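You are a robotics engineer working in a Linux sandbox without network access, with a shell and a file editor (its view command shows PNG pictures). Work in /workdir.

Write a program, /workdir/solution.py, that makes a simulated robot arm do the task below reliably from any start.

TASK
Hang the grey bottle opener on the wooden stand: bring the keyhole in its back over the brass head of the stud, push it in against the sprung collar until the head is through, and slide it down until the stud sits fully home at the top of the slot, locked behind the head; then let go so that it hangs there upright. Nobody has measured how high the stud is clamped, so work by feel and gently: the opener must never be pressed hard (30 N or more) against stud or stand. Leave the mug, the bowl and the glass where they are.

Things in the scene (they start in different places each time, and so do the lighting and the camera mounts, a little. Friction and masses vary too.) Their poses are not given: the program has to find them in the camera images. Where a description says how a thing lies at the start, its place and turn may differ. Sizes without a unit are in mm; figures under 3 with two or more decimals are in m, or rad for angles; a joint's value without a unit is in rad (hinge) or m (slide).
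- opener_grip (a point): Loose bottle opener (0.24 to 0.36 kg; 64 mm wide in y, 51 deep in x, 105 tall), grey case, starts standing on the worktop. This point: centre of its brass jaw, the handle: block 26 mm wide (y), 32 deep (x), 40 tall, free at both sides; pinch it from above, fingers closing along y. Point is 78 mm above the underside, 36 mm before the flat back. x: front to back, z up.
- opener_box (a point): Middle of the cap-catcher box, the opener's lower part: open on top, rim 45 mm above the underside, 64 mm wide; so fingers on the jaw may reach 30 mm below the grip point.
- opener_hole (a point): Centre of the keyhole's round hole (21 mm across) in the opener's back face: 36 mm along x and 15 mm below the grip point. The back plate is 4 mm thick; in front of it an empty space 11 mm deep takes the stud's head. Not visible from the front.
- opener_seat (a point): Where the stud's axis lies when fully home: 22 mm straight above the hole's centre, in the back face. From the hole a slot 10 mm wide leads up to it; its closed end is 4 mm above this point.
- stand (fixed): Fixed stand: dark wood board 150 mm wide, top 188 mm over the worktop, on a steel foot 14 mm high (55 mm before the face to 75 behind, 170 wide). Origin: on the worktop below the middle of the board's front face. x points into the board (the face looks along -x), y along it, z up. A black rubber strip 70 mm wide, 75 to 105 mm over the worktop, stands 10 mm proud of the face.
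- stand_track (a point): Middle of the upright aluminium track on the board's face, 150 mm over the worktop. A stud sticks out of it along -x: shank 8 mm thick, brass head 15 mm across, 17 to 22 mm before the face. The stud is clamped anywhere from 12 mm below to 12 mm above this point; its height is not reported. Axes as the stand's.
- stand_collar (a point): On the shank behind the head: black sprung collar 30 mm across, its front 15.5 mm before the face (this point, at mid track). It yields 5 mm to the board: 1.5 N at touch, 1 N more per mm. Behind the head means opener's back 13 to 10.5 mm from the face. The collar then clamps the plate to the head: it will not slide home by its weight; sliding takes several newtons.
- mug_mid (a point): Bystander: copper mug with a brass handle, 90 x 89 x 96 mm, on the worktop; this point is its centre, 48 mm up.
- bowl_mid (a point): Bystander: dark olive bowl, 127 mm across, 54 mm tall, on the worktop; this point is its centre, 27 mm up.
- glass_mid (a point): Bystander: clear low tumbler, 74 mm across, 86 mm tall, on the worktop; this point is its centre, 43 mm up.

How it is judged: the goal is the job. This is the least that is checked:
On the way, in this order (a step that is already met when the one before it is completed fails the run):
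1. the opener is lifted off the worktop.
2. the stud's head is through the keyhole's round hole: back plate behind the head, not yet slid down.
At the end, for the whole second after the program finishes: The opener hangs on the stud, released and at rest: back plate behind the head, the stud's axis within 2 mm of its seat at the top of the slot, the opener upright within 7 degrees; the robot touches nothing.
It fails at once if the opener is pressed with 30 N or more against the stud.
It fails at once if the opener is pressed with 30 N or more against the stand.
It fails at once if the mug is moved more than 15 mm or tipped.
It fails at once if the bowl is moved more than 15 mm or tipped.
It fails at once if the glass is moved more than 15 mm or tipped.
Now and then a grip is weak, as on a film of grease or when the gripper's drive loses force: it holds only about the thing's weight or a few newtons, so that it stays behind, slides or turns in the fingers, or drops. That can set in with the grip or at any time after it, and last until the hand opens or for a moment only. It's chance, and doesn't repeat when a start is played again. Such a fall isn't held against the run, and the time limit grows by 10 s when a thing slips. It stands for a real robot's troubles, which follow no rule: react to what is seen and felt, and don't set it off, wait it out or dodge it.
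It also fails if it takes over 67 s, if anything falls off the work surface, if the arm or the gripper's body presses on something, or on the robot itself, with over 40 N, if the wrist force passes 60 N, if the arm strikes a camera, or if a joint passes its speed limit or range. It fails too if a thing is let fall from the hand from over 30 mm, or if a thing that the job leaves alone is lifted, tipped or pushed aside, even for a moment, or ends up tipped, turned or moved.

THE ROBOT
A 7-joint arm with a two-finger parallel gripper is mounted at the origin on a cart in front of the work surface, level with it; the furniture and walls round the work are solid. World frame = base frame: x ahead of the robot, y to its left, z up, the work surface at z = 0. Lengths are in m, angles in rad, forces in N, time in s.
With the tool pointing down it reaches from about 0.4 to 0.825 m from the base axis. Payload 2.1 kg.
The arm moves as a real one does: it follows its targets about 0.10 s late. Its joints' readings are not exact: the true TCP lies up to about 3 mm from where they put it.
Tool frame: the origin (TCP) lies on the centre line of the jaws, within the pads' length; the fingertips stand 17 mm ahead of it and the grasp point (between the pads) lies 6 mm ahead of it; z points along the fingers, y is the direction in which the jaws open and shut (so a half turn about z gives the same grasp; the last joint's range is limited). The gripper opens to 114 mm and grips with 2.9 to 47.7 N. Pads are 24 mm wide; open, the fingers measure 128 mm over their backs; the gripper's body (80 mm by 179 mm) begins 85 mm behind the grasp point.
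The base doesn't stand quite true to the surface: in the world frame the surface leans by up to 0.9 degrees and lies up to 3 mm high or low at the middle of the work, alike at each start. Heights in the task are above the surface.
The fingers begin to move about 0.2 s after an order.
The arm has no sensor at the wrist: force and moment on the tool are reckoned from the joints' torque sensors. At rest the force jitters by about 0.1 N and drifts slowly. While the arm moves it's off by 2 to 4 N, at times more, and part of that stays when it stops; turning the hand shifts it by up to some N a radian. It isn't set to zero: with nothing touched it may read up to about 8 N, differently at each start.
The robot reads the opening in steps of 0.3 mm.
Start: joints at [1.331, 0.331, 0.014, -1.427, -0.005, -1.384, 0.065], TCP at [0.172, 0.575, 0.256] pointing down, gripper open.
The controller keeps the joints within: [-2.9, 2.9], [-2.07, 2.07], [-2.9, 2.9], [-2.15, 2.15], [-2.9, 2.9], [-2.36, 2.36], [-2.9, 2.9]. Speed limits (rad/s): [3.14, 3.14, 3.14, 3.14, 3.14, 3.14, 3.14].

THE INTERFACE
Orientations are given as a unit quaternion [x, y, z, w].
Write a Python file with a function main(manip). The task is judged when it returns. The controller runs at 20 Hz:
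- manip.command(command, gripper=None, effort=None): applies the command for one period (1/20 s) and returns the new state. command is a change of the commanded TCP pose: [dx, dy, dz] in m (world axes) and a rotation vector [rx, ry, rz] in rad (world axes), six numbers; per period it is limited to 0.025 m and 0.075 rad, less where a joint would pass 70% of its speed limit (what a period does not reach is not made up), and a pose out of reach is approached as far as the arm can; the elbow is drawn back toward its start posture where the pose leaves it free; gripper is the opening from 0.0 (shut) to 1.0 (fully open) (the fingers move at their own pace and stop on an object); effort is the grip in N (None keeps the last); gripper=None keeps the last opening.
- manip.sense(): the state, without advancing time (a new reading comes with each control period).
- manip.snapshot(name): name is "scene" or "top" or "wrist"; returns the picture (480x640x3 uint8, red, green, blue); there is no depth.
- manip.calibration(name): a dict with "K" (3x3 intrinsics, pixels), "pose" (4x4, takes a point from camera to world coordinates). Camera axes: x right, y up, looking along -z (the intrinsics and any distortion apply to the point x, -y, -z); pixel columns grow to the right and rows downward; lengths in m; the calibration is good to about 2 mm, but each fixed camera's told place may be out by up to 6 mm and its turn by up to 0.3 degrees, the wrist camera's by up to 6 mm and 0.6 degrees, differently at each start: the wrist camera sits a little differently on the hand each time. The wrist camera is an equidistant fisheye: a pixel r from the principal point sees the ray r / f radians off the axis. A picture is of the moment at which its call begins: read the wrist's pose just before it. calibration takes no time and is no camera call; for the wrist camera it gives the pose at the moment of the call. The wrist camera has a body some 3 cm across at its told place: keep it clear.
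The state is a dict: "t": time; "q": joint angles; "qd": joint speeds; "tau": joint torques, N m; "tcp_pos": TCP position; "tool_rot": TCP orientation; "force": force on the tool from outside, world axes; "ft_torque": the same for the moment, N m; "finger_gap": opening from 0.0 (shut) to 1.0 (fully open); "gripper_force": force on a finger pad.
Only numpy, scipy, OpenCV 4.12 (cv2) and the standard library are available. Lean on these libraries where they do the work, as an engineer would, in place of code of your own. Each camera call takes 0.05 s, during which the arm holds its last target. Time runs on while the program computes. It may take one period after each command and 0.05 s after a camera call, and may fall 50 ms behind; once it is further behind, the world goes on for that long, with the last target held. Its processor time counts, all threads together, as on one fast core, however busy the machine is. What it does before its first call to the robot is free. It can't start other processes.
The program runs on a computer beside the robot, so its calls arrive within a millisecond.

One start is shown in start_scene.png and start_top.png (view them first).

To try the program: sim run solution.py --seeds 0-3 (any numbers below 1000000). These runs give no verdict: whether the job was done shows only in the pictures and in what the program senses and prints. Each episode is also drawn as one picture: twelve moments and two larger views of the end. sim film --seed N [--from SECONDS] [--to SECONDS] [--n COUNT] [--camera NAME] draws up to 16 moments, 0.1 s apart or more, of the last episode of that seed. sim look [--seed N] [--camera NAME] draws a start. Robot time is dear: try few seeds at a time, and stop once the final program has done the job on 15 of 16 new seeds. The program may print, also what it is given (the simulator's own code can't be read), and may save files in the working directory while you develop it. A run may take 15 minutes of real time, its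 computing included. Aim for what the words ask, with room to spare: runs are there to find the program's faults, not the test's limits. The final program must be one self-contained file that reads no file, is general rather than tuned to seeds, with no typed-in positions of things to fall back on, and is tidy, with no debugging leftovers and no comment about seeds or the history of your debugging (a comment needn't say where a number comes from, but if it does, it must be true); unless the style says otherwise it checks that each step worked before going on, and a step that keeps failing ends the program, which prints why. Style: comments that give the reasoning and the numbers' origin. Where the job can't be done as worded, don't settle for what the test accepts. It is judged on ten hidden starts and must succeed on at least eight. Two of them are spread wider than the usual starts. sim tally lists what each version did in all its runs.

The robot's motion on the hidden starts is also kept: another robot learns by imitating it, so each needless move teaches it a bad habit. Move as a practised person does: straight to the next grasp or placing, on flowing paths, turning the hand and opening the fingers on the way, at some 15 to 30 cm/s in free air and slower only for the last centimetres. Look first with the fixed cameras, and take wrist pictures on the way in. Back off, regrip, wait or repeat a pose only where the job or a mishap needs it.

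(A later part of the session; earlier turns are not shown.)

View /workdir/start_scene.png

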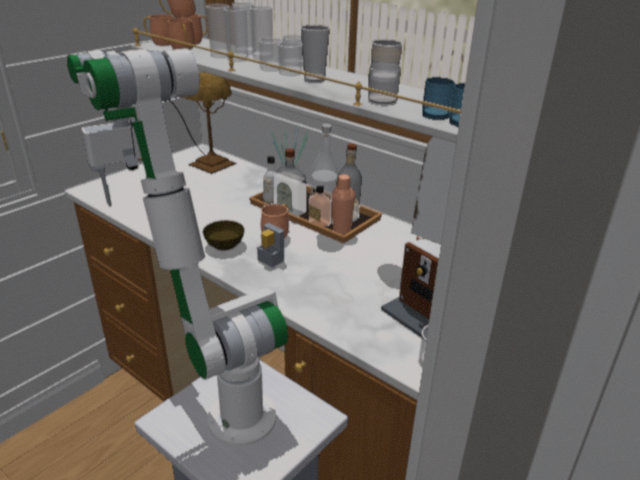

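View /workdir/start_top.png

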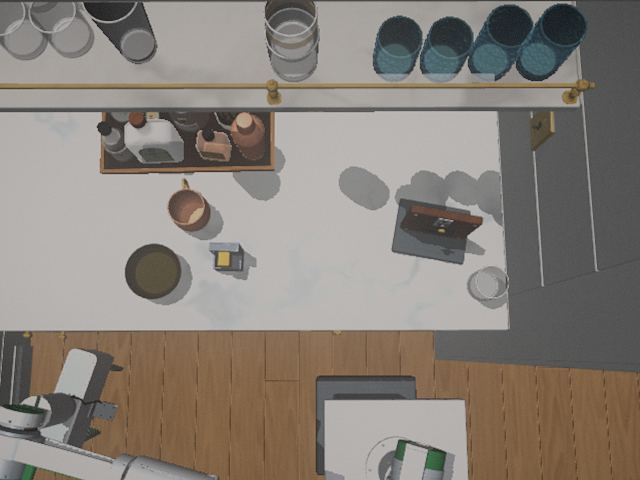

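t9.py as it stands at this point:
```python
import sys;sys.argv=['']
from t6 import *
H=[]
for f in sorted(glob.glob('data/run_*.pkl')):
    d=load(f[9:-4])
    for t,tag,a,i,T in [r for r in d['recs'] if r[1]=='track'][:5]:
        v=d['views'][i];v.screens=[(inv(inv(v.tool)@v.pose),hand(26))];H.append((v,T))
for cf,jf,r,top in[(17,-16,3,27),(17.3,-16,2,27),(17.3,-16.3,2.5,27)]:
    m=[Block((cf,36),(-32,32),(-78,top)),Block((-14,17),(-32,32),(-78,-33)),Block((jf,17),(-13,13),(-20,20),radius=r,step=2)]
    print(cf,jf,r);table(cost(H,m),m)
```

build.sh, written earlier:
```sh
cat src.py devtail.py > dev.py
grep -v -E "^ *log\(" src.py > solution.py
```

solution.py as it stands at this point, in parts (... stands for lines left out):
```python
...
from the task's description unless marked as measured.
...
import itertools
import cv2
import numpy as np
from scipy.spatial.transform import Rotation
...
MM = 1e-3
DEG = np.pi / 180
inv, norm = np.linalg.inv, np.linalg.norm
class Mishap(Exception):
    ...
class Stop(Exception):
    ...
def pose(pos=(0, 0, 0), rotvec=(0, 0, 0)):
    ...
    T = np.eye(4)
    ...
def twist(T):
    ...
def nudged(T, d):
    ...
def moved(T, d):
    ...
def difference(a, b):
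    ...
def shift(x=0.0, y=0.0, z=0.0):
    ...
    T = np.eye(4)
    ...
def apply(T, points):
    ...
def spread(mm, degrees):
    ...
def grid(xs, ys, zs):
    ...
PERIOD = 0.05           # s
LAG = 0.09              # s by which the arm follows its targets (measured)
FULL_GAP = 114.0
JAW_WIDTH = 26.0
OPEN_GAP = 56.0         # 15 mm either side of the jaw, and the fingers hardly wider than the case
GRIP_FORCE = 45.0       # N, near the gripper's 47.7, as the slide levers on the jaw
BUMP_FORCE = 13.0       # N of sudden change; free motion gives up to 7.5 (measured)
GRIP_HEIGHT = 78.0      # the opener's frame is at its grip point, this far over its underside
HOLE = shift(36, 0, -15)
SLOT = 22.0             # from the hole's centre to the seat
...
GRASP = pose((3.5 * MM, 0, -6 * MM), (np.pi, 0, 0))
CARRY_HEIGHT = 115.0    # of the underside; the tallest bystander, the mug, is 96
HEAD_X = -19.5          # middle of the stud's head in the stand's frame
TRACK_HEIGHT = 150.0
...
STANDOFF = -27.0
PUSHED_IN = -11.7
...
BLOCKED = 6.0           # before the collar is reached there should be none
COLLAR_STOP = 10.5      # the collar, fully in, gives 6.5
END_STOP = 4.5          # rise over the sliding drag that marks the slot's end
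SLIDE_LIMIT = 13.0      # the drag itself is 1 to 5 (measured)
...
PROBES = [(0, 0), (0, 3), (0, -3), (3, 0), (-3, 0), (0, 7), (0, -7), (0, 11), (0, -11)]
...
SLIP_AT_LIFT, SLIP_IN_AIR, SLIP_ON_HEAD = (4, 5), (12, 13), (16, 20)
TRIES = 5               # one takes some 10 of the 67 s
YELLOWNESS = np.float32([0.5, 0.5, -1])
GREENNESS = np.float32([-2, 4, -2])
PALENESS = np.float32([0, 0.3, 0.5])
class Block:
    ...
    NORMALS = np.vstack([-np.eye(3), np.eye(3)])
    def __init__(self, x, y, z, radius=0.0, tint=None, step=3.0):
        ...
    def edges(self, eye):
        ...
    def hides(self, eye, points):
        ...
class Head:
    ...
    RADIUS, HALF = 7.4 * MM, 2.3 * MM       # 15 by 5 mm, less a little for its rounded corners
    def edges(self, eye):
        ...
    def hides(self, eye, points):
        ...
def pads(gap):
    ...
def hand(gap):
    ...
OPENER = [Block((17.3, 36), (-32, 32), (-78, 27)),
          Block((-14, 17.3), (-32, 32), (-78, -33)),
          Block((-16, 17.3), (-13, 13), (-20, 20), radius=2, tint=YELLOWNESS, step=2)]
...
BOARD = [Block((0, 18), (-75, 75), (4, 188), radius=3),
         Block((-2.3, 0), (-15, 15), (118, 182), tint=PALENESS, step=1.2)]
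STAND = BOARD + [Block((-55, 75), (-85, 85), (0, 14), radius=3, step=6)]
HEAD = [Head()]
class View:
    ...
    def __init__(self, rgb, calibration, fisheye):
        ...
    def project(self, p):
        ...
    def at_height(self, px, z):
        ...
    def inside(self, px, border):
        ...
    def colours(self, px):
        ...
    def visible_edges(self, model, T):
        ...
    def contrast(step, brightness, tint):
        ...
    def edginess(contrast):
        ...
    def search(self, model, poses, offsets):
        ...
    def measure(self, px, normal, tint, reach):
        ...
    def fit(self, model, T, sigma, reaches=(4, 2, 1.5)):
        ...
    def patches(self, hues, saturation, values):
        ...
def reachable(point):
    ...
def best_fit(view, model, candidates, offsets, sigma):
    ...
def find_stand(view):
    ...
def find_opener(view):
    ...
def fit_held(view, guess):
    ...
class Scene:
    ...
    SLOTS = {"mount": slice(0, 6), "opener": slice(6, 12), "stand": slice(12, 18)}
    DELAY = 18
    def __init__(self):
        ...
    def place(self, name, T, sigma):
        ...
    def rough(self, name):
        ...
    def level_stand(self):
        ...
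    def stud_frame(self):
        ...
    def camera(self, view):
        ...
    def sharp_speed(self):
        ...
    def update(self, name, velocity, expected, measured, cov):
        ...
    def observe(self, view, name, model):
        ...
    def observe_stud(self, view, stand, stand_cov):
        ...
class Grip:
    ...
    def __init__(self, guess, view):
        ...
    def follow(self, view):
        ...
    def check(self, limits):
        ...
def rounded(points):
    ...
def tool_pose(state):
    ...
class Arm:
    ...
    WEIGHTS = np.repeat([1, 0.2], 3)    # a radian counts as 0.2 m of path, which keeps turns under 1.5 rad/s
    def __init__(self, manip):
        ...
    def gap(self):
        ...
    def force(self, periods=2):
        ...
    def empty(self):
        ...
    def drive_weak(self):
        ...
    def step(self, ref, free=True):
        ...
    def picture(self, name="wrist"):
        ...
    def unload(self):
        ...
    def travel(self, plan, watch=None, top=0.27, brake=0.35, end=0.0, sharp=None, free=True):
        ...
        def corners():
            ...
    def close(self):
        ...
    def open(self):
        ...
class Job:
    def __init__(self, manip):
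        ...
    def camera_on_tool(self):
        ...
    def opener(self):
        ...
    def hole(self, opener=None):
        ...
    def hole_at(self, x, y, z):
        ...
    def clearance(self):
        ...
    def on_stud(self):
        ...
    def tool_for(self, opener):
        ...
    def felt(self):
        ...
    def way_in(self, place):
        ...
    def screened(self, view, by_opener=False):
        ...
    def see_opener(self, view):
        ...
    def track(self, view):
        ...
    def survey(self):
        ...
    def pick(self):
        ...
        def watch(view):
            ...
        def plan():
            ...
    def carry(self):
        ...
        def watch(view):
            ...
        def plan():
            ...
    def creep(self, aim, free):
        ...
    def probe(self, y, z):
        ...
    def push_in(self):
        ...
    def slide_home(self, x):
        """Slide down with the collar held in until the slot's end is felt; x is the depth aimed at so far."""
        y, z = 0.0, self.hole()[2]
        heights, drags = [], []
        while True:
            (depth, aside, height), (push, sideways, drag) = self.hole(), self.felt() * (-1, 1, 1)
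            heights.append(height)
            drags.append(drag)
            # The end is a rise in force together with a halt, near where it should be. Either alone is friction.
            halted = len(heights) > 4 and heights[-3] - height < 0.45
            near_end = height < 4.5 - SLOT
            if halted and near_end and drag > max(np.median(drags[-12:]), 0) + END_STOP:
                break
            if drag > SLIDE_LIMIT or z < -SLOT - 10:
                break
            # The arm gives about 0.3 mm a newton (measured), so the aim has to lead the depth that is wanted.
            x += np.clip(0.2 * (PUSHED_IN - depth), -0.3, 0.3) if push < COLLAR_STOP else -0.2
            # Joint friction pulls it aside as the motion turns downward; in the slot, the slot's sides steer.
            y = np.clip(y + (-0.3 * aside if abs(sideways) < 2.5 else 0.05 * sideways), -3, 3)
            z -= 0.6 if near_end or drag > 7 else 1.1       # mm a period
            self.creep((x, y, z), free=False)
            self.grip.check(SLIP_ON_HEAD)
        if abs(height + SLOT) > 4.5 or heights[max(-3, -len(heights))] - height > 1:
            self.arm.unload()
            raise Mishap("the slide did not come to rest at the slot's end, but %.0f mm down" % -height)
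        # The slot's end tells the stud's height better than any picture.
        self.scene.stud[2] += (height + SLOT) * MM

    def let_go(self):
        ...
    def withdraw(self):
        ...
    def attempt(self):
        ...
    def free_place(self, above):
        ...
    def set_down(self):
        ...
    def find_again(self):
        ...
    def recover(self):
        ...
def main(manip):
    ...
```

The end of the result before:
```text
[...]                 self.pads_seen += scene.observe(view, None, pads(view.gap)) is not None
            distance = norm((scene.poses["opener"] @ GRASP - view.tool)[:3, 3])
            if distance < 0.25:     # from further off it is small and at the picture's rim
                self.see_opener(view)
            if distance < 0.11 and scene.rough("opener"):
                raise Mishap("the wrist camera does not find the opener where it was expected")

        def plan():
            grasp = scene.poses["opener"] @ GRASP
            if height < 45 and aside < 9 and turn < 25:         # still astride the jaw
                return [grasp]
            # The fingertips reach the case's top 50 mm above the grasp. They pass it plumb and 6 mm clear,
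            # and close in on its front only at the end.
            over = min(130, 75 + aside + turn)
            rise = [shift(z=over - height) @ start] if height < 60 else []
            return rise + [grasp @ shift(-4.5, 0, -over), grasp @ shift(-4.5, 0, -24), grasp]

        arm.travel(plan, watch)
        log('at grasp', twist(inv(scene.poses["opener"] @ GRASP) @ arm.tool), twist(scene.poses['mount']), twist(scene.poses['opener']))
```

```bash
cd /workdir && python3 - <<'E'
s=open('src.py').read()
s=s.replace("""        if abs(height + SLOT) > 4.5 or heights""","""        # The head's play in the hole and the arm's give leave the stud's height uncertain by up to 5 mm.
        if abs(height + SLOT) > 5 or heights""")
s=s.replace("near_end = height < 4.5 - SLOT","near_end = height < 5 - SLOT")
s=s.replace("""        # The slot's end tells the stud's height better than any picture.
        self.scene.stud[2] += (height + SLOT) * MM""","""        # The slot's end tells where the stud is better than any picture.
        self.scene.stud += np.array([0, aside, height + SLOT]) * MM""")
open('src.py','w').write(s)
E
sh build.sh
sed -e "s/^FAULT = {}/FAULT = {'0.1826':('open',3.3,25)}/" -e "s/^BIAS = {}/BIAS = {'0.1886':(0,0,8),'0.1762':(0,0,-7)}/" dev.py > fault.py; grep -E "at grasp|track" data/run_0.1826.txt | head -4; sim run fault.py --seeds 11-13
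```

```text
2.63 at grasp [-0.1  1.  -4.3][-0.1 -0.1  0.2] [ 1.  -0.4 -6.2][-0.  -0.2 -0.3] [375.5 357.6  73.9][ -0.1  -0.7 -22.5]
3.83 track 0.96 [ 0.2 -0.1  0.3][-0.   0.1 -0.3] [0.1 0.1 0.3][0.2 0.1 0.2] 45.00
4.08 track 0.95 [ 0.1  0.  -0.2][ 0.  -0.1 -0.1] [0.1 0.1 0.3][0.2 0.1 0.2] 45.00
4.33 track 0.95 [ 0.  0. -0.][-0.1  0.  -0.1] [0.1 0.1 0.3][0.2 0.1 0.2] 45.00
seed 11: ran (15.57 s, 0.57 s of it while the program computed)
  peaks (forces smoothed over 0.04 s; joint_speed as a share of its limit): {'wrist_N': 11.22, 'joint_speed': 0.26}
  printed:
    The opener hangs on the stud.
    0.1886
    7.33 ! blocked -21.68 6.72
    8.57 ! blocked -21.62 6.39
    12.82 ! stop -25.78 8.49 3.34 -11.24 5.14
    13.82 hung [-12.7   0.2 -22.1] 0.75 [True, True, True]
seed 12: ran (16.07 s, 0.62 s of it while the program computed)
  peaks (forces smoothed over 0.04 s; joint_speed as a share of its limit): {'wrist_N': 10.95, 'joint_speed': 0.28}
  printed:
    Mishap: the opener cannot be seen in the fingers
    While setting the opener down: the opener has left the fingers
    The opener hangs on the stud.
    0.1826
    3.34 ! FAULT open
    4.39 ! mishap the opener cannot be seen in the fingers
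    4.50 ! set down [array([374. , 358. , 195.5]), array([375.5, 357.6,  73.9])]
    5.35 ! while recovering the opener has left the fingers
    5.95 ! found [382.  363.3  70.9][ -0.3  -0.7 -24.8] [-83.3 256.8 -90. ]
    13.35 ! stop -21.08 9.12 3.20 -10.97 8.35
    14.35 hung [-12.6   0.  -22.6] 0.89 [True, True, True]
seed 13: ran (13.32 s, 0.57 s of it while the program computed)
  peaks (forces smoothed over 0.04 s; joint_speed as a share of its limit): {'wrist_N': 11.06, 'joint_speed': 0.23}
  printed:
    The opener hangs on the stud.
    0.1762
    7.70 ! blocked -21.94 6.78
    10.50 ! stop -17.65 10.19 4.04 -11.03 7.88
    11.50 hung [-12.8   0.3 -22.3] 1.73 [True, True, True]
seed 11 drawn, picture: /workdir/pics/film_55_11.png
seed 12 drawn, picture: /workdir/pics/film_55_12.png
seed 13 drawn, picture: /workdir/pics/film_55_13.png
3 run
```

```bash
cd /workdir && python3 - <<'E'
s=open('src.py').read()
s=s.replace("""        # The head's play in the hole and the arm's give leave the stud's height uncertain by up to 5 mm.
        if abs(height + SLOT) > 5 or heights""","""        # The head finds its way in from up to 4.5 mm off (measured), so the end may come that much early or late.
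        if abs(height + SLOT) > 5.5 or heights""")
s=s.replace("near_end = height < 5 - SLOT","near_end = height < 5.5 - SLOT")
open('src.py','w').write(s)
E
sh build.sh
sed -e "s/^FAULT = {}/FAULT = {'0.1886':(2.9,6.0,300),'0.1826':('open',8.3,300),'0.1762':('open',5.0,1)}/" dev.py > fault.py; sim run fault.py --seeds 11-13
```

```text
seed 11: ran (12.06 s, 0.71 s of it while the program computed)
  peaks (forces smoothed over 0.04 s; joint_speed as a share of its limit): {'wrist_N': 8.91, 'joint_speed': 0.26}
  printed:
    The opener hangs on the stud.
    0.1886
    6.01 ! FAULT 2.90
    9.46 ! stop -21.47 7.16 2.21 -11.11 5.78
    10.46 hung [-12.7  -1.4 -22.6] 1.36 [True, True, True]
seed 12: ran (11.62 s, 0.57 s of it while the program computed)
  peaks (forces smoothed over 0.04 s; joint_speed as a share of its limit): {'wrist_N': 8.86, 'joint_speed': 0.31}
  printed:
    The opener hangs on the stud.
    0.1826
    8.38 ! FAULT open
    8.97 ! stop -21.03 9.52 2.22 -11.39 6.61
    9.97 hung [-12.2  -1.2 -22.7] 2.22 [True, True, True]
seed 13: ran (17.07 s, 0.68 s of it while the program computed)
  peaks (forces smoothed over 0.04 s; joint_speed as a share of its limit): {'wrist_N': 9.47, 'joint_speed': 0.26}
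  printed:
    Mishap: the opener slid 22 mm and turned 1 degrees in the fingers
    The opener hangs on the stud.
    0.1762
    5.02 ! FAULT open
    5.58 ! mishap the opener slid 22 mm and turned 1 degrees in the fingers
    5.63 ! set down [array([511.1,  97.5, 179.4]), array([495.3, 189. , 191.6]), array([479.1, 270.7, 191. ]), array([480.9, 270.1,  76.3])]
    8.03 ! found [480.6 270.   76.1][-0.3 -0.9 -9.6] [-161.7  151.3  -89.8]
    14.28 ! stop -21.57 8.96 3.67 -11.14 5.95
    15.28 hung [-12.7   0.4 -22.1] 0.72 [True, True, True]
seed 11 drawn, picture: /workdir/pics/film_58_11.png
seed 12 drawn, picture: /workdir/pics/film_58_12.png
seed 13 drawn, picture: /workdir/pics/film_58_13.png
3 run
```

View /workdir/pics/film_58_13.png

```bash
cd /workdir && grep -n -E "log|_M\b|seed" solution.py; awk 'length>120' solution.py; python3 -m pyflakes solution.py 2>&1 | head; wc -l solution.py; awk '$1>8.1' data/run_0.1826.txt | head -40
```

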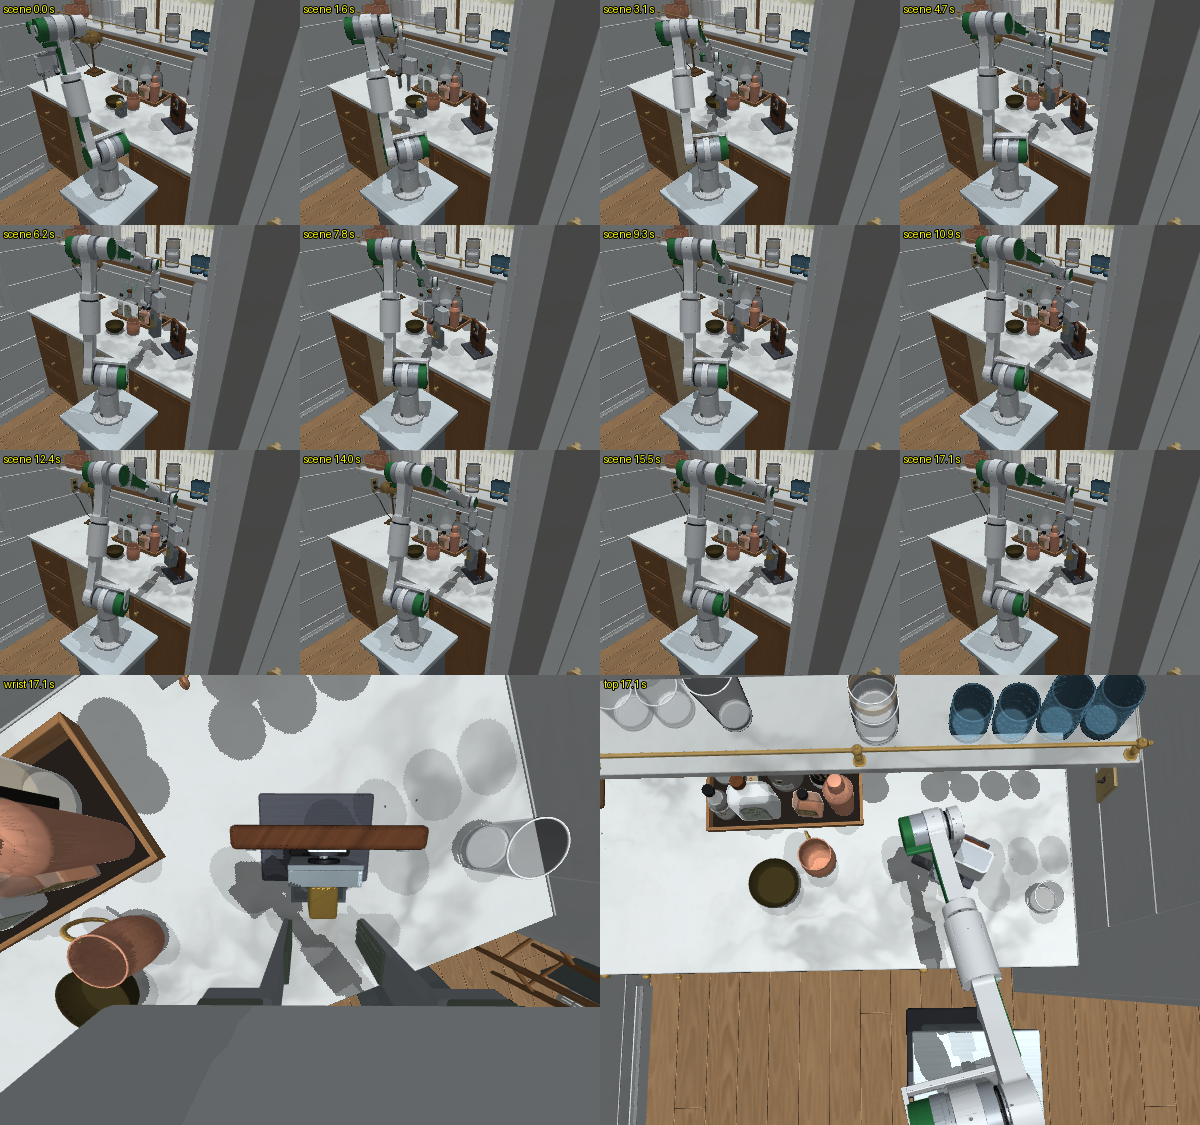

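```text
361:        mask = cv2.morphologyEx(mask, cv2.MORPH_CLOSE, np.ones((3, 3), np.uint8))
985:        busy = (cv2.morphologyEx(grey, cv2.MORPH_GRADIENT, np.ones((3, 3))) > 10) | (grey < 90)
1076 solution.py
8.12 track 0.93 [-0.2  0.   0.2][-0.1 -0.   0. ] [0.2 0.2 0.3][0.5 0.3 0.2] 44.99
8.12 creep [-10.7  -3.  -13. ] [-10.6  -0.1  -9.7] [-5.5 -0.8  3.5]
8.18 creep [-10.9  -3.  -14.1] [-10.6  -0.3 -11.4] [-5.1 -0.6  3. ]
8.22 creep [-11.1  -2.9 -15.2] [-10.6  -0.3 -12. ] [-4.7 -0.1  2.1]
8.28 creep [-11.3  -2.8 -16.3] [-10.7  -0.3 -12.9] [-4.7 -0.2  2.1]
8.38 track 0.91 [-0.2  0.   0.2][-0.1  0.   0. ] [0.2 0.2 0.3][0.5 0.3 0.2] 44.99
8.38 creep [-11.5  -2.7 -17.4] [-10.9  -0.3 -13.9] [-4.9 -1.   2.3]
8.38 ! FAULT open
8.43 creep [-11.7  -2.6 -18.5] [-11.1  -0.2 -15.6] [-4.9 -1.2  2.1]
8.47 creep [-11.8  -2.5 -19.6] [-11.   -0.2 -16.2] [-4.3 -0.6  1.8]
8.53 creep [-11.9  -2.5 -20.7] [-11.1  -0.1 -17.2] [-3.8  0.2  1.3]
8.62 track 0.93 [-0.2  0.   0.2][-0.2  0.1  0. ] [0.2 0.3 0.3][0.5 0.3 0.2] 2.19
8.62 creep [-12.1  -2.4 -21.3] [-11.2  -0.  -18.2] [-4.   0.5  1.4]
8.68 creep [-12.2  -2.4 -21.9] [-10.6   0.2 -19.3] [-4.6  0.3  2. ]
8.72 creep [-12.4  -2.5 -22.5] [-10.5   0.3 -19.6] [-4.1  0.3  2.6]
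8.78 creep [-12.6  -2.6 -23.1] [-10.6   0.3 -20. ] [-4.   0.5  3.4]
8.88 track 0.92 [-1.8 -0.1 -0.3][-0.4  0.2 -0.2] [0.2 0.2 0.3][0.5 0.3 0.2] 2.96
8.88 creep [-12.9  -2.7 -23.7] [-12.1  -0.1 -20.8] [-4.4  0.3  5.2]
8.93 creep [-12.8  -2.6 -24.3] [-11.9  -0.1 -21. ] [-5.6  0.2  7.8]
8.97 creep [-12.7  -2.6 -24.9] [-11.4  -0.  -21. ] [-6.6  0.1  9.5]
8.97 ! stop -21.03 9.52 2.22 -11.39 6.61
9.43 observe opener 0.81 [-0.3 -0.2 -0.1][-0.6  0.1  0.4] 4.51
9.68 observe opener 0.90 [-0.9 -0.4 -1.2][-2.2 -1.3 -0.5] 4.51
9.93 observe opener 0.81 [-0.4 -0.7 -1.9][-1.6  0.  -0.1] 4.16
9.97 hung [-12.2  -1.2 -22.7] 2.22 [True, True, True]
```

```bash
cd /workdir && sim run solution.py --seeds 200-203
```

```text
seed 200: ran (11.62 s, 0.12 s of it while the program computed)
  peaks (forces smoothed over 0.04 s; joint_speed as a share of its limit): {'wrist_N': 10.73, 'joint_speed': 0.23}
  printed:
    The opener hangs on the stud.
seed 201: ran (11.62 s, 0.07 s of it while the program computed)
  peaks (forces smoothed over 0.04 s; joint_speed as a share of its limit): {'wrist_N': 10.45, 'joint_speed': 0.25}
  printed:
    The opener hangs on the stud.
seed 202: ran (11.52 s, 0.07 s of it while the program computed)
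  peaks (forces smoothed over 0.04 s; joint_speed as a share of its limit): {'wrist_N': 9.15, 'joint_speed': 0.22}
  printed:
    The opener hangs on the stud.
seed 203: ran (12.26 s, 0.11 s of it while the program computed)
  peaks (forces smoothed over 0.04 s; joint_speed as a share of its limit): {'wrist_N': 10.77, 'joint_speed': 0.31}
  printed:
    The opener hangs on the stud.
seed 200 drawn, picture: /workdir/pics/film_62_200.png
seed 201 drawn, picture: /workdir/pics/film_62_201.png
seed 202 drawn, picture: /workdir/pics/film_62_202.png
seed 203 drawn, picture: /workdir/pics/film_62_203.png
4 run
```

```bash
cd /workdir && sim run solution.py --seeds 204-209
```

View /workdir/pics/film_62_203.png

```text
seed 204: ran (11.42 s, 0.07 s of it while the program computed)
  peaks (forces smoothed over 0.04 s; joint_speed as a share of its limit): {'wrist_N': 8.69, 'joint_speed': 0.25}
  printed:
    The opener hangs on the stud.
seed 205: ran (11.47 s, 0.12 s of it while the program computed)
  peaks (forces smoothed over 0.04 s; joint_speed as a share of its limit): {'wrist_N': 9.31, 'joint_speed': 0.27}
  printed:
    The opener hangs on the stud.
seed 206: ran (11.62 s, 0.07 s of it while the program computed)
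  peaks (forces smoothed over 0.04 s; joint_speed as a share of its limit): {'wrist_N': 11.3, 'joint_speed': 0.22}
  printed:
    The opener hangs on the stud.
seed 207: ran (10.9 s)
  peaks (forces smoothed over 0.04 s; joint_speed as a share of its limit): {'wrist_N': 10.2, 'joint_speed': 0.28}
  printed:
    The opener hangs on the stud.
seed 208: ran (10.82 s, 0.07 s of it while the program computed)
  peaks (forces smoothed over 0.04 s; joint_speed as a share of its limit): {'wrist_N': 10.29, 'joint_speed': 0.24}
  printed:
    The opener hangs on the stud.
seed 209: ran (11.87 s, 0.17 s of it while the program computed)
  peaks (forces smoothed over 0.04 s; joint_speed as a share of its limit): {'wrist_N': 13.05, 'joint_speed': 0.61}
  printed:
    The opener hangs on the stud.
seed 204 drawn, picture: /workdir/pics/film_68_204.png
seed 205 drawn, picture: /workdir/pics/film_68_205.png
seed 206 drawn, picture: /workdir/pics/film_68_206.png
seed 207 drawn, picture: /workdir/pics/film_68_207.png
seed 208 drawn, picture: /workdir/pics/film_68_208.png
seed 209 drawn, picture: /workdir/pics/film_68_209.png
6 run
```

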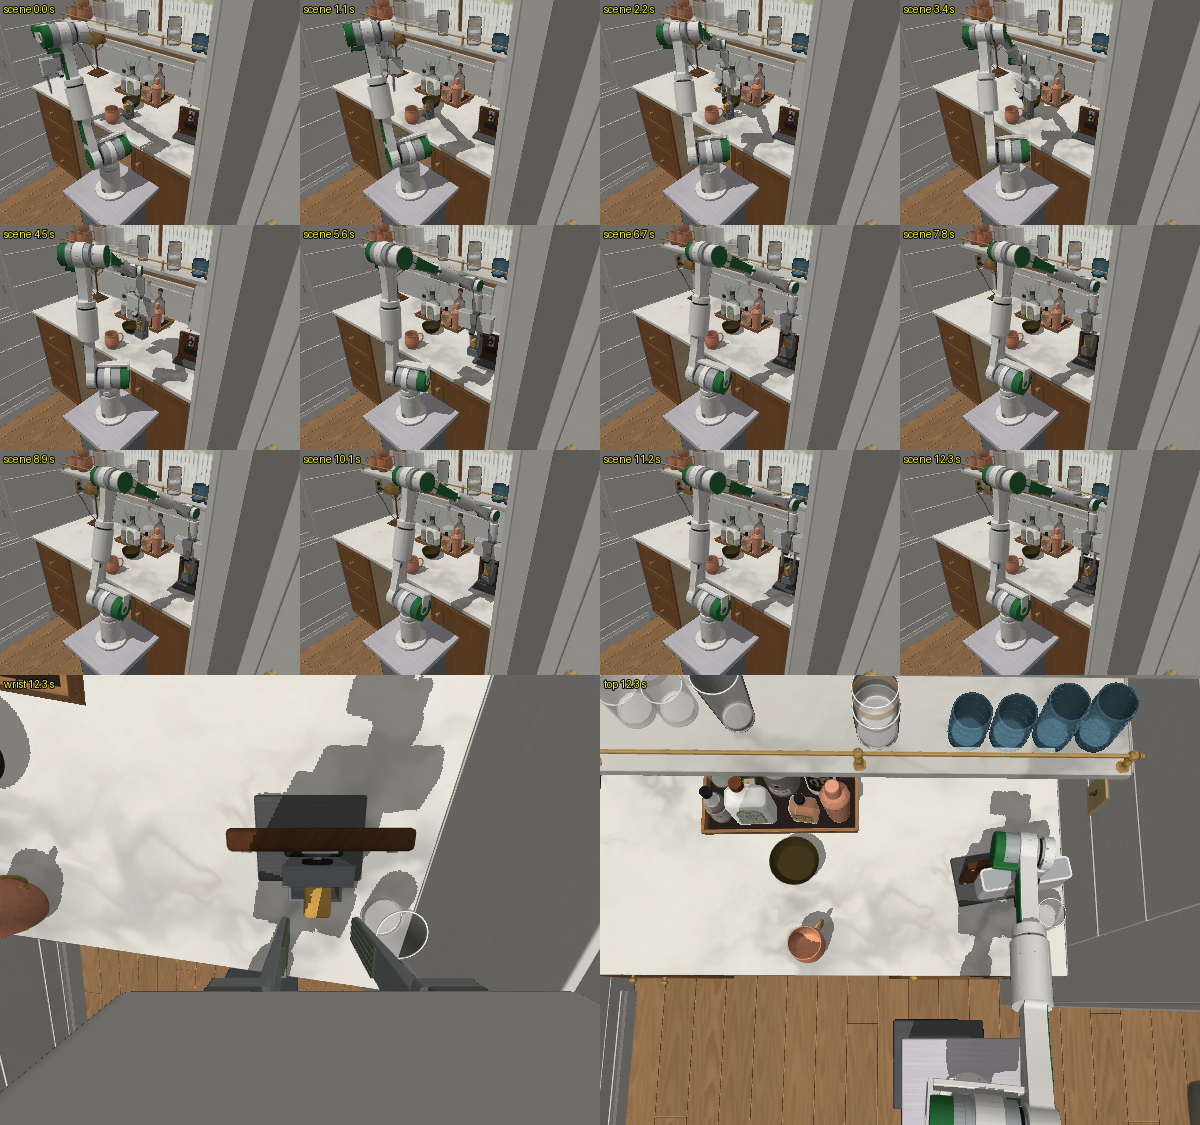

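View /workdir/pics/film_68_209.png

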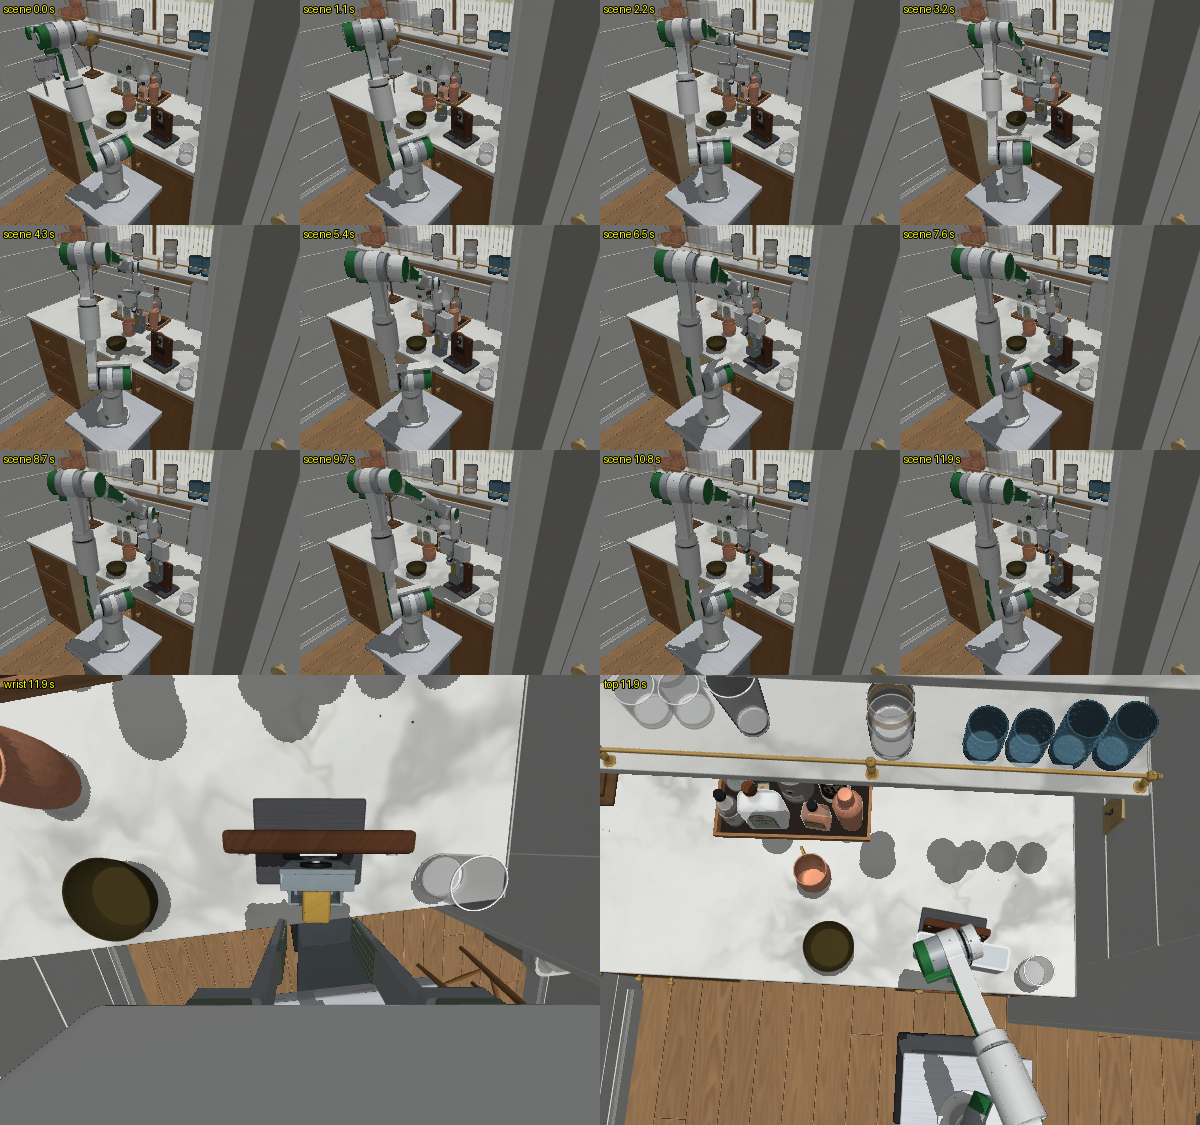

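```bash
cd /workdir && sim run dev.py --seeds 209 && ls -t data | head -2
```

```text
seed 209: ran (11.9 s, 0.55 s of it while the program computed)
  peaks (forces smoothed over 0.04 s; joint_speed as a share of its limit): {'wrist_N': 10.36, 'joint_speed': 0.25}
  printed:
    The opener hangs on the stud.
    0.1798
    9.27 ! stop -22.79 8.39 2.61 -11.12 6.51
    10.27 hung [-12.6  -0.8 -22. ] 1.11 [True, True, True]
seed 209 drawn, picture: /workdir/pics/film_69_209.png
1 run
run_0.1798.pkl
run_0.1798.txt
```

```bash
cd /workdir && cat > t9.py <<'E'
import pickle,sys,numpy as np
np.set_printoptions(precision=2,suppress=True,linewidth=200)
d=pickle.load(open('data/run_%s.pkl'%sys.argv[1],'rb'))
for s,ref,trim in d['steps'][::2]:
    if 3.5<s['t']<8: print('%.2f'%s['t'],'r %.3f %.3f z %.3f'%(np.hypot(*ref[:2,3]),np.hypot(*s['tcp_pos'][:2]),ref[2,3]),np.array(s['q']),'qd %.2f'%np.abs(s['qd']).max(),trim[:3]*1e3,np.array(s['force']))
E
python3 t9.py 0.1798; grep survey data/run_0.1798.txt; grep -h "survey stand" data/run_*.txt | sort -k4 | head -40
```

```text
3.57 r 0.581 0.580 z 0.070 [ 0.7   0.48 -0.19 -1.69  0.1  -0.97  0.19] qd 0.06 [-1.91  0.16 -4.78] [ 1.81 -1.13 -5.56]
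3.72 r 0.581 0.579 z 0.078 [ 0.69  0.47 -0.19 -1.69  0.09 -0.98  0.2 ] qd 0.11 [-1.6   0.23 -4.42] [ 2.73 -1.68 -7.76]
3.82 r 0.581 0.576 z 0.098 [ 0.69  0.46 -0.18 -1.69  0.09 -1.    0.2 ] qd 0.36 [-1.24  0.56 -4.06] [  0.26  -1.23 -10.26]
3.97 r 0.581 0.580 z 0.128 [ 0.69  0.43 -0.18 -1.67  0.08 -1.04  0.21] qd 0.59 [-0.96  0.8  -3.7 ] [ 2.65 -0.39 -8.77]
4.07 r 0.574 0.577 z 0.160 [ 0.69  0.4  -0.18 -1.64  0.07 -1.1   0.22] qd 0.47 [-0.6   1.05 -3.45] [  2.01  -1.58 -10.05]
4.22 r 0.549 0.571 z 0.181 [ 0.69  0.35 -0.18 -1.63  0.06 -1.15  0.25] qd 0.50 [-0.96  0.72 -3.09] [ 3.64  0.24 -7.55]
4.32 r 0.518 0.550 z 0.188 [ 0.71  0.29 -0.19 -1.66  0.05 -1.17  0.3 ] qd 0.59 [-1.32  0.36 -3.36] [ 2.69 -0.31 -6.31]
4.47 r 0.487 0.515 z 0.188 [ 0.75  0.22 -0.2  -1.74  0.04 -1.17  0.37] qd 0.73 [-1.68 -0.   -3.72] [ 7.6   2.96 -9.  ]
4.57 r 0.458 0.483 z 0.186 [ 0.77  0.16 -0.21 -1.8   0.03 -1.17  0.44] qd 0.75 [-1.73 -0.14 -4.08] [-0.19 -0.88 -8.26]
4.72 r 0.430 0.454 z 0.185 [ 0.79  0.1  -0.22 -1.88  0.01 -1.15  0.53] qd 0.52 [-2.09 -0.45 -4.44] [ 8.66  1.57 -8.27]
4.82 r 0.404 0.427 z 0.183 [ 0.81  0.05 -0.22 -1.93  0.   -1.15  0.58] qd 0.66 [-2.13 -0.42 -4.8 ] [ 1.4  -1.38 -7.14]
4.97 r 0.381 0.401 z 0.181 [ 0.83 -0.02 -0.23 -2.   -0.02 -1.14  0.66] qd 0.45 [-2.49 -0.66 -5.16] [ 6.21  0.11 -7.76]
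5.07 r 0.360 0.377 z 0.178 [ 0.84 -0.06 -0.23 -2.04 -0.03 -1.15  0.69] qd 0.46 [-2.51 -0.44 -5.52] [ 1.39  0.28 -6.43]
5.22 r 0.347 0.357 z 0.176 [ 0.84 -0.11 -0.25 -2.09 -0.04 -1.14  0.71] qd 0.26 [-2.77 -0.46 -5.84] [ 2.33 -0.17 -6.64]
5.32 r 0.343 0.345 z 0.174 [ 0.84 -0.13 -0.28 -2.11 -0.05 -1.14  0.7 ] qd 0.28 [-2.81 -0.35 -5.97] [ 1.8   0.64 -7.53]
5.47 r 0.344 0.341 z 0.173 [ 0.82 -0.13 -0.32 -2.12 -0.05 -1.13  0.65] qd 0.48 [-2.45 -0.47 -5.9 ] [-0.99  2.87 -6.27]
5.57 r 0.346 0.343 z 0.172 [ 0.81 -0.13 -0.34 -2.12 -0.06 -1.13  0.61] qd 0.41 [-2.12 -0.56 -5.64] [ 0.4  -2.2  -4.86]
5.72 r 0.349 0.343 z 0.169 [ 0.79 -0.11 -0.38 -2.11 -0.05 -1.13  0.56] qd 0.40 [-1.76 -0.44 -5.28] [-0.85  0.84 -5.67]
5.82 r 0.353 0.346 z 0.166 [ 0.78 -0.1  -0.4  -2.11 -0.05 -1.12  0.53] qd 0.40 [-1.4  -0.19 -4.92] [ 1.69 -1.85 -8.32]
5.97 r 0.361 0.352 z 0.162 [ 0.76 -0.08 -0.42 -2.1  -0.04 -1.11  0.49] qd 0.23 [-1.04  0.15 -4.8 ] [-0.87 -1.48 -6.5 ]
6.07 r 0.368 0.361 z 0.160 [ 0.75 -0.06 -0.42 -2.09 -0.03 -1.09  0.46] qd 0.22 [-0.75  0.25 -4.67] [-0.78 -1.51 -5.92]
6.22 r 0.374 0.372 z 0.160 [ 0.74 -0.03 -0.43 -2.07 -0.02 -1.08  0.44] qd 0.14 [-0.9   0.1  -4.61] [ 1.89 -3.56 -6.66]
6.32 r 0.376 0.376 z 0.161 [ 0.74 -0.02 -0.43 -2.06 -0.02 -1.08  0.43] qd 0.09 [-1.26 -0.06 -4.59] [ 0.29 -3.39 -6.33]
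6.47 r 0.378 0.378 z 0.161 [ 0.73 -0.01 -0.43 -2.05 -0.01 -1.08  0.43] qd 0.04 [-1.48 -0.11 -4.56] [-0.38 -2.03 -6.97]
6.57 r 0.380 0.377 z 0.161 [ 0.73 -0.01 -0.44 -2.05 -0.01 -1.09  0.43] qd 0.05 [-1.31 -0.01 -4.54] [ 1.06 -0.8  -6.17]
6.72 r 0.382 0.380 z 0.161 [ 0.73 -0.   -0.44 -2.05 -0.01 -1.09  0.42] qd 0.05 [-1.11  0.06 -4.55] [ 0.82 -1.28 -5.96]
6.82 r 0.384 0.382 z 0.161 [ 0.73  0.   -0.44 -2.04 -0.01 -1.08  0.42] qd 0.05 [-1.05  0.12 -4.55] [-0.15 -1.49 -6.75]
6.97 r 0.386 0.385 z 0.161 [ 0.72  0.01 -0.44 -2.04 -0.   -1.08  0.41] qd 0.04 [-1.05  0.12 -4.55] [-0.76 -1.25 -6.72]
7.07 r 0.388 0.386 z 0.161 [ 0.72  0.01 -0.44 -2.03 -0.   -1.08  0.41] qd 0.05 [-1.05  0.12 -4.55] [-0.76 -2.28 -6.53]
7.22 r 0.390 0.388 z 0.161 [ 0.72  0.02 -0.44 -2.03  0.   -1.08  0.4 ] qd 0.04 [-1.05  0.12 -4.55] [-1.7  -1.07 -7.17]
7.32 r 0.392 0.389 z 0.161 [ 0.72  0.02 -0.44 -2.03  0.   -1.08  0.4 ] qd 0.05 [-1.05  0.12 -4.55] [-3.38 -1.81 -6.52]
7.47 r 0.393 0.390 z 0.161 [ 0.71  0.02 -0.44 -2.02  0.01 -1.09  0.4 ] qd 0.02 [-1.05  0.12 -4.55] [-4.52 -1.88 -6.9 ]
7.57 r 0.393 0.391 z 0.159 [ 0.71  0.03 -0.44 -2.02  0.01 -1.09  0.39] qd 0.04 [-1.05  0.12 -4.55] [-4.84 -2.18 -5.7 ]
7.72 r 0.393 0.392 z 0.157 [ 0.71  0.03 -0.44 -2.02  0.01 -1.08  0.39] qd 0.03 [-1.05  0.12 -4.55] [-5.58 -3.08 -6.23]
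7.82 r 0.393 0.393 z 0.155 [ 0.71  0.03 -0.44 -2.02  0.01 -1.08  0.39] qd 0.04 [-1.05  0.12 -4.55] [-7.54 -2.93 -5.06]
7.97 r 0.392 0.393 z 0.153 [ 0.71  0.04 -0.44 -2.02  0.02 -1.07  0.38] qd 0.05 [-1.05  0.12 -4.55] [-7.49 -1.58 -4.64]
0.27 survey stand [428.3  49.6   0.2][-0.3 -0.4 -7.6]
0.27 survey opener [508.9 260.4  77.7][ 0.1 -0.1 15.5]
0.27 survey stand [428.3  49.6   0.2][-0.3 -0.4 -7.6]
0.13 survey stand [455.4   7.6   0.9][ -0.2  -0.5 -16.3]
0.15 survey stand [457.1  81.2  -0. ][-0.1 -0.6 -9.1]
0.11 survey stand [477.  -59.3   0.6][ -0.3  -0.3 -12. ]
0.11 survey stand [479.1   2.4  -0.9][ -0.5  -0.6 -29.2]
0.05 survey stand [489.7 -66.5  -0.2][ -0.1  -0.8 -13. ]
0.18 survey stand [518.3   7.8   0.9][  0.2   1.2 -31.9]
0.11 survey stand [527.8 -17.5  -0.6][-0.2 -0.5 25.1]
0.13 survey stand [533.  -21.8   1.1][  0.1   0.9 -16.8]
0.11 survey stand [539.8  -4.1  -1.1][-0.1 -0.5  1.6]
0.21 survey stand [550.4  48.6  -0.6][-0.4 -0.1  1.2]
0.10 survey stand [550.5 -96.4  -1.6][-0.3 -0.6 -0.1]
0.15 survey stand [559.1 -98.6  -1.1][ -0.3  -0.6 -22. ]
0.42 survey stand [559.8  66.8   1.4][-0.1  1.4 -2.8]
0.16 survey stand [560.5  37.4  -0.2][ 0.1  0.8 -4.1]
0.13 survey stand [575.  100.   -0.2][-0.2 -0.5  9.4]
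0.11 survey stand [600.4  55.9   1.3][  0.1   0.5 -26.5]
```

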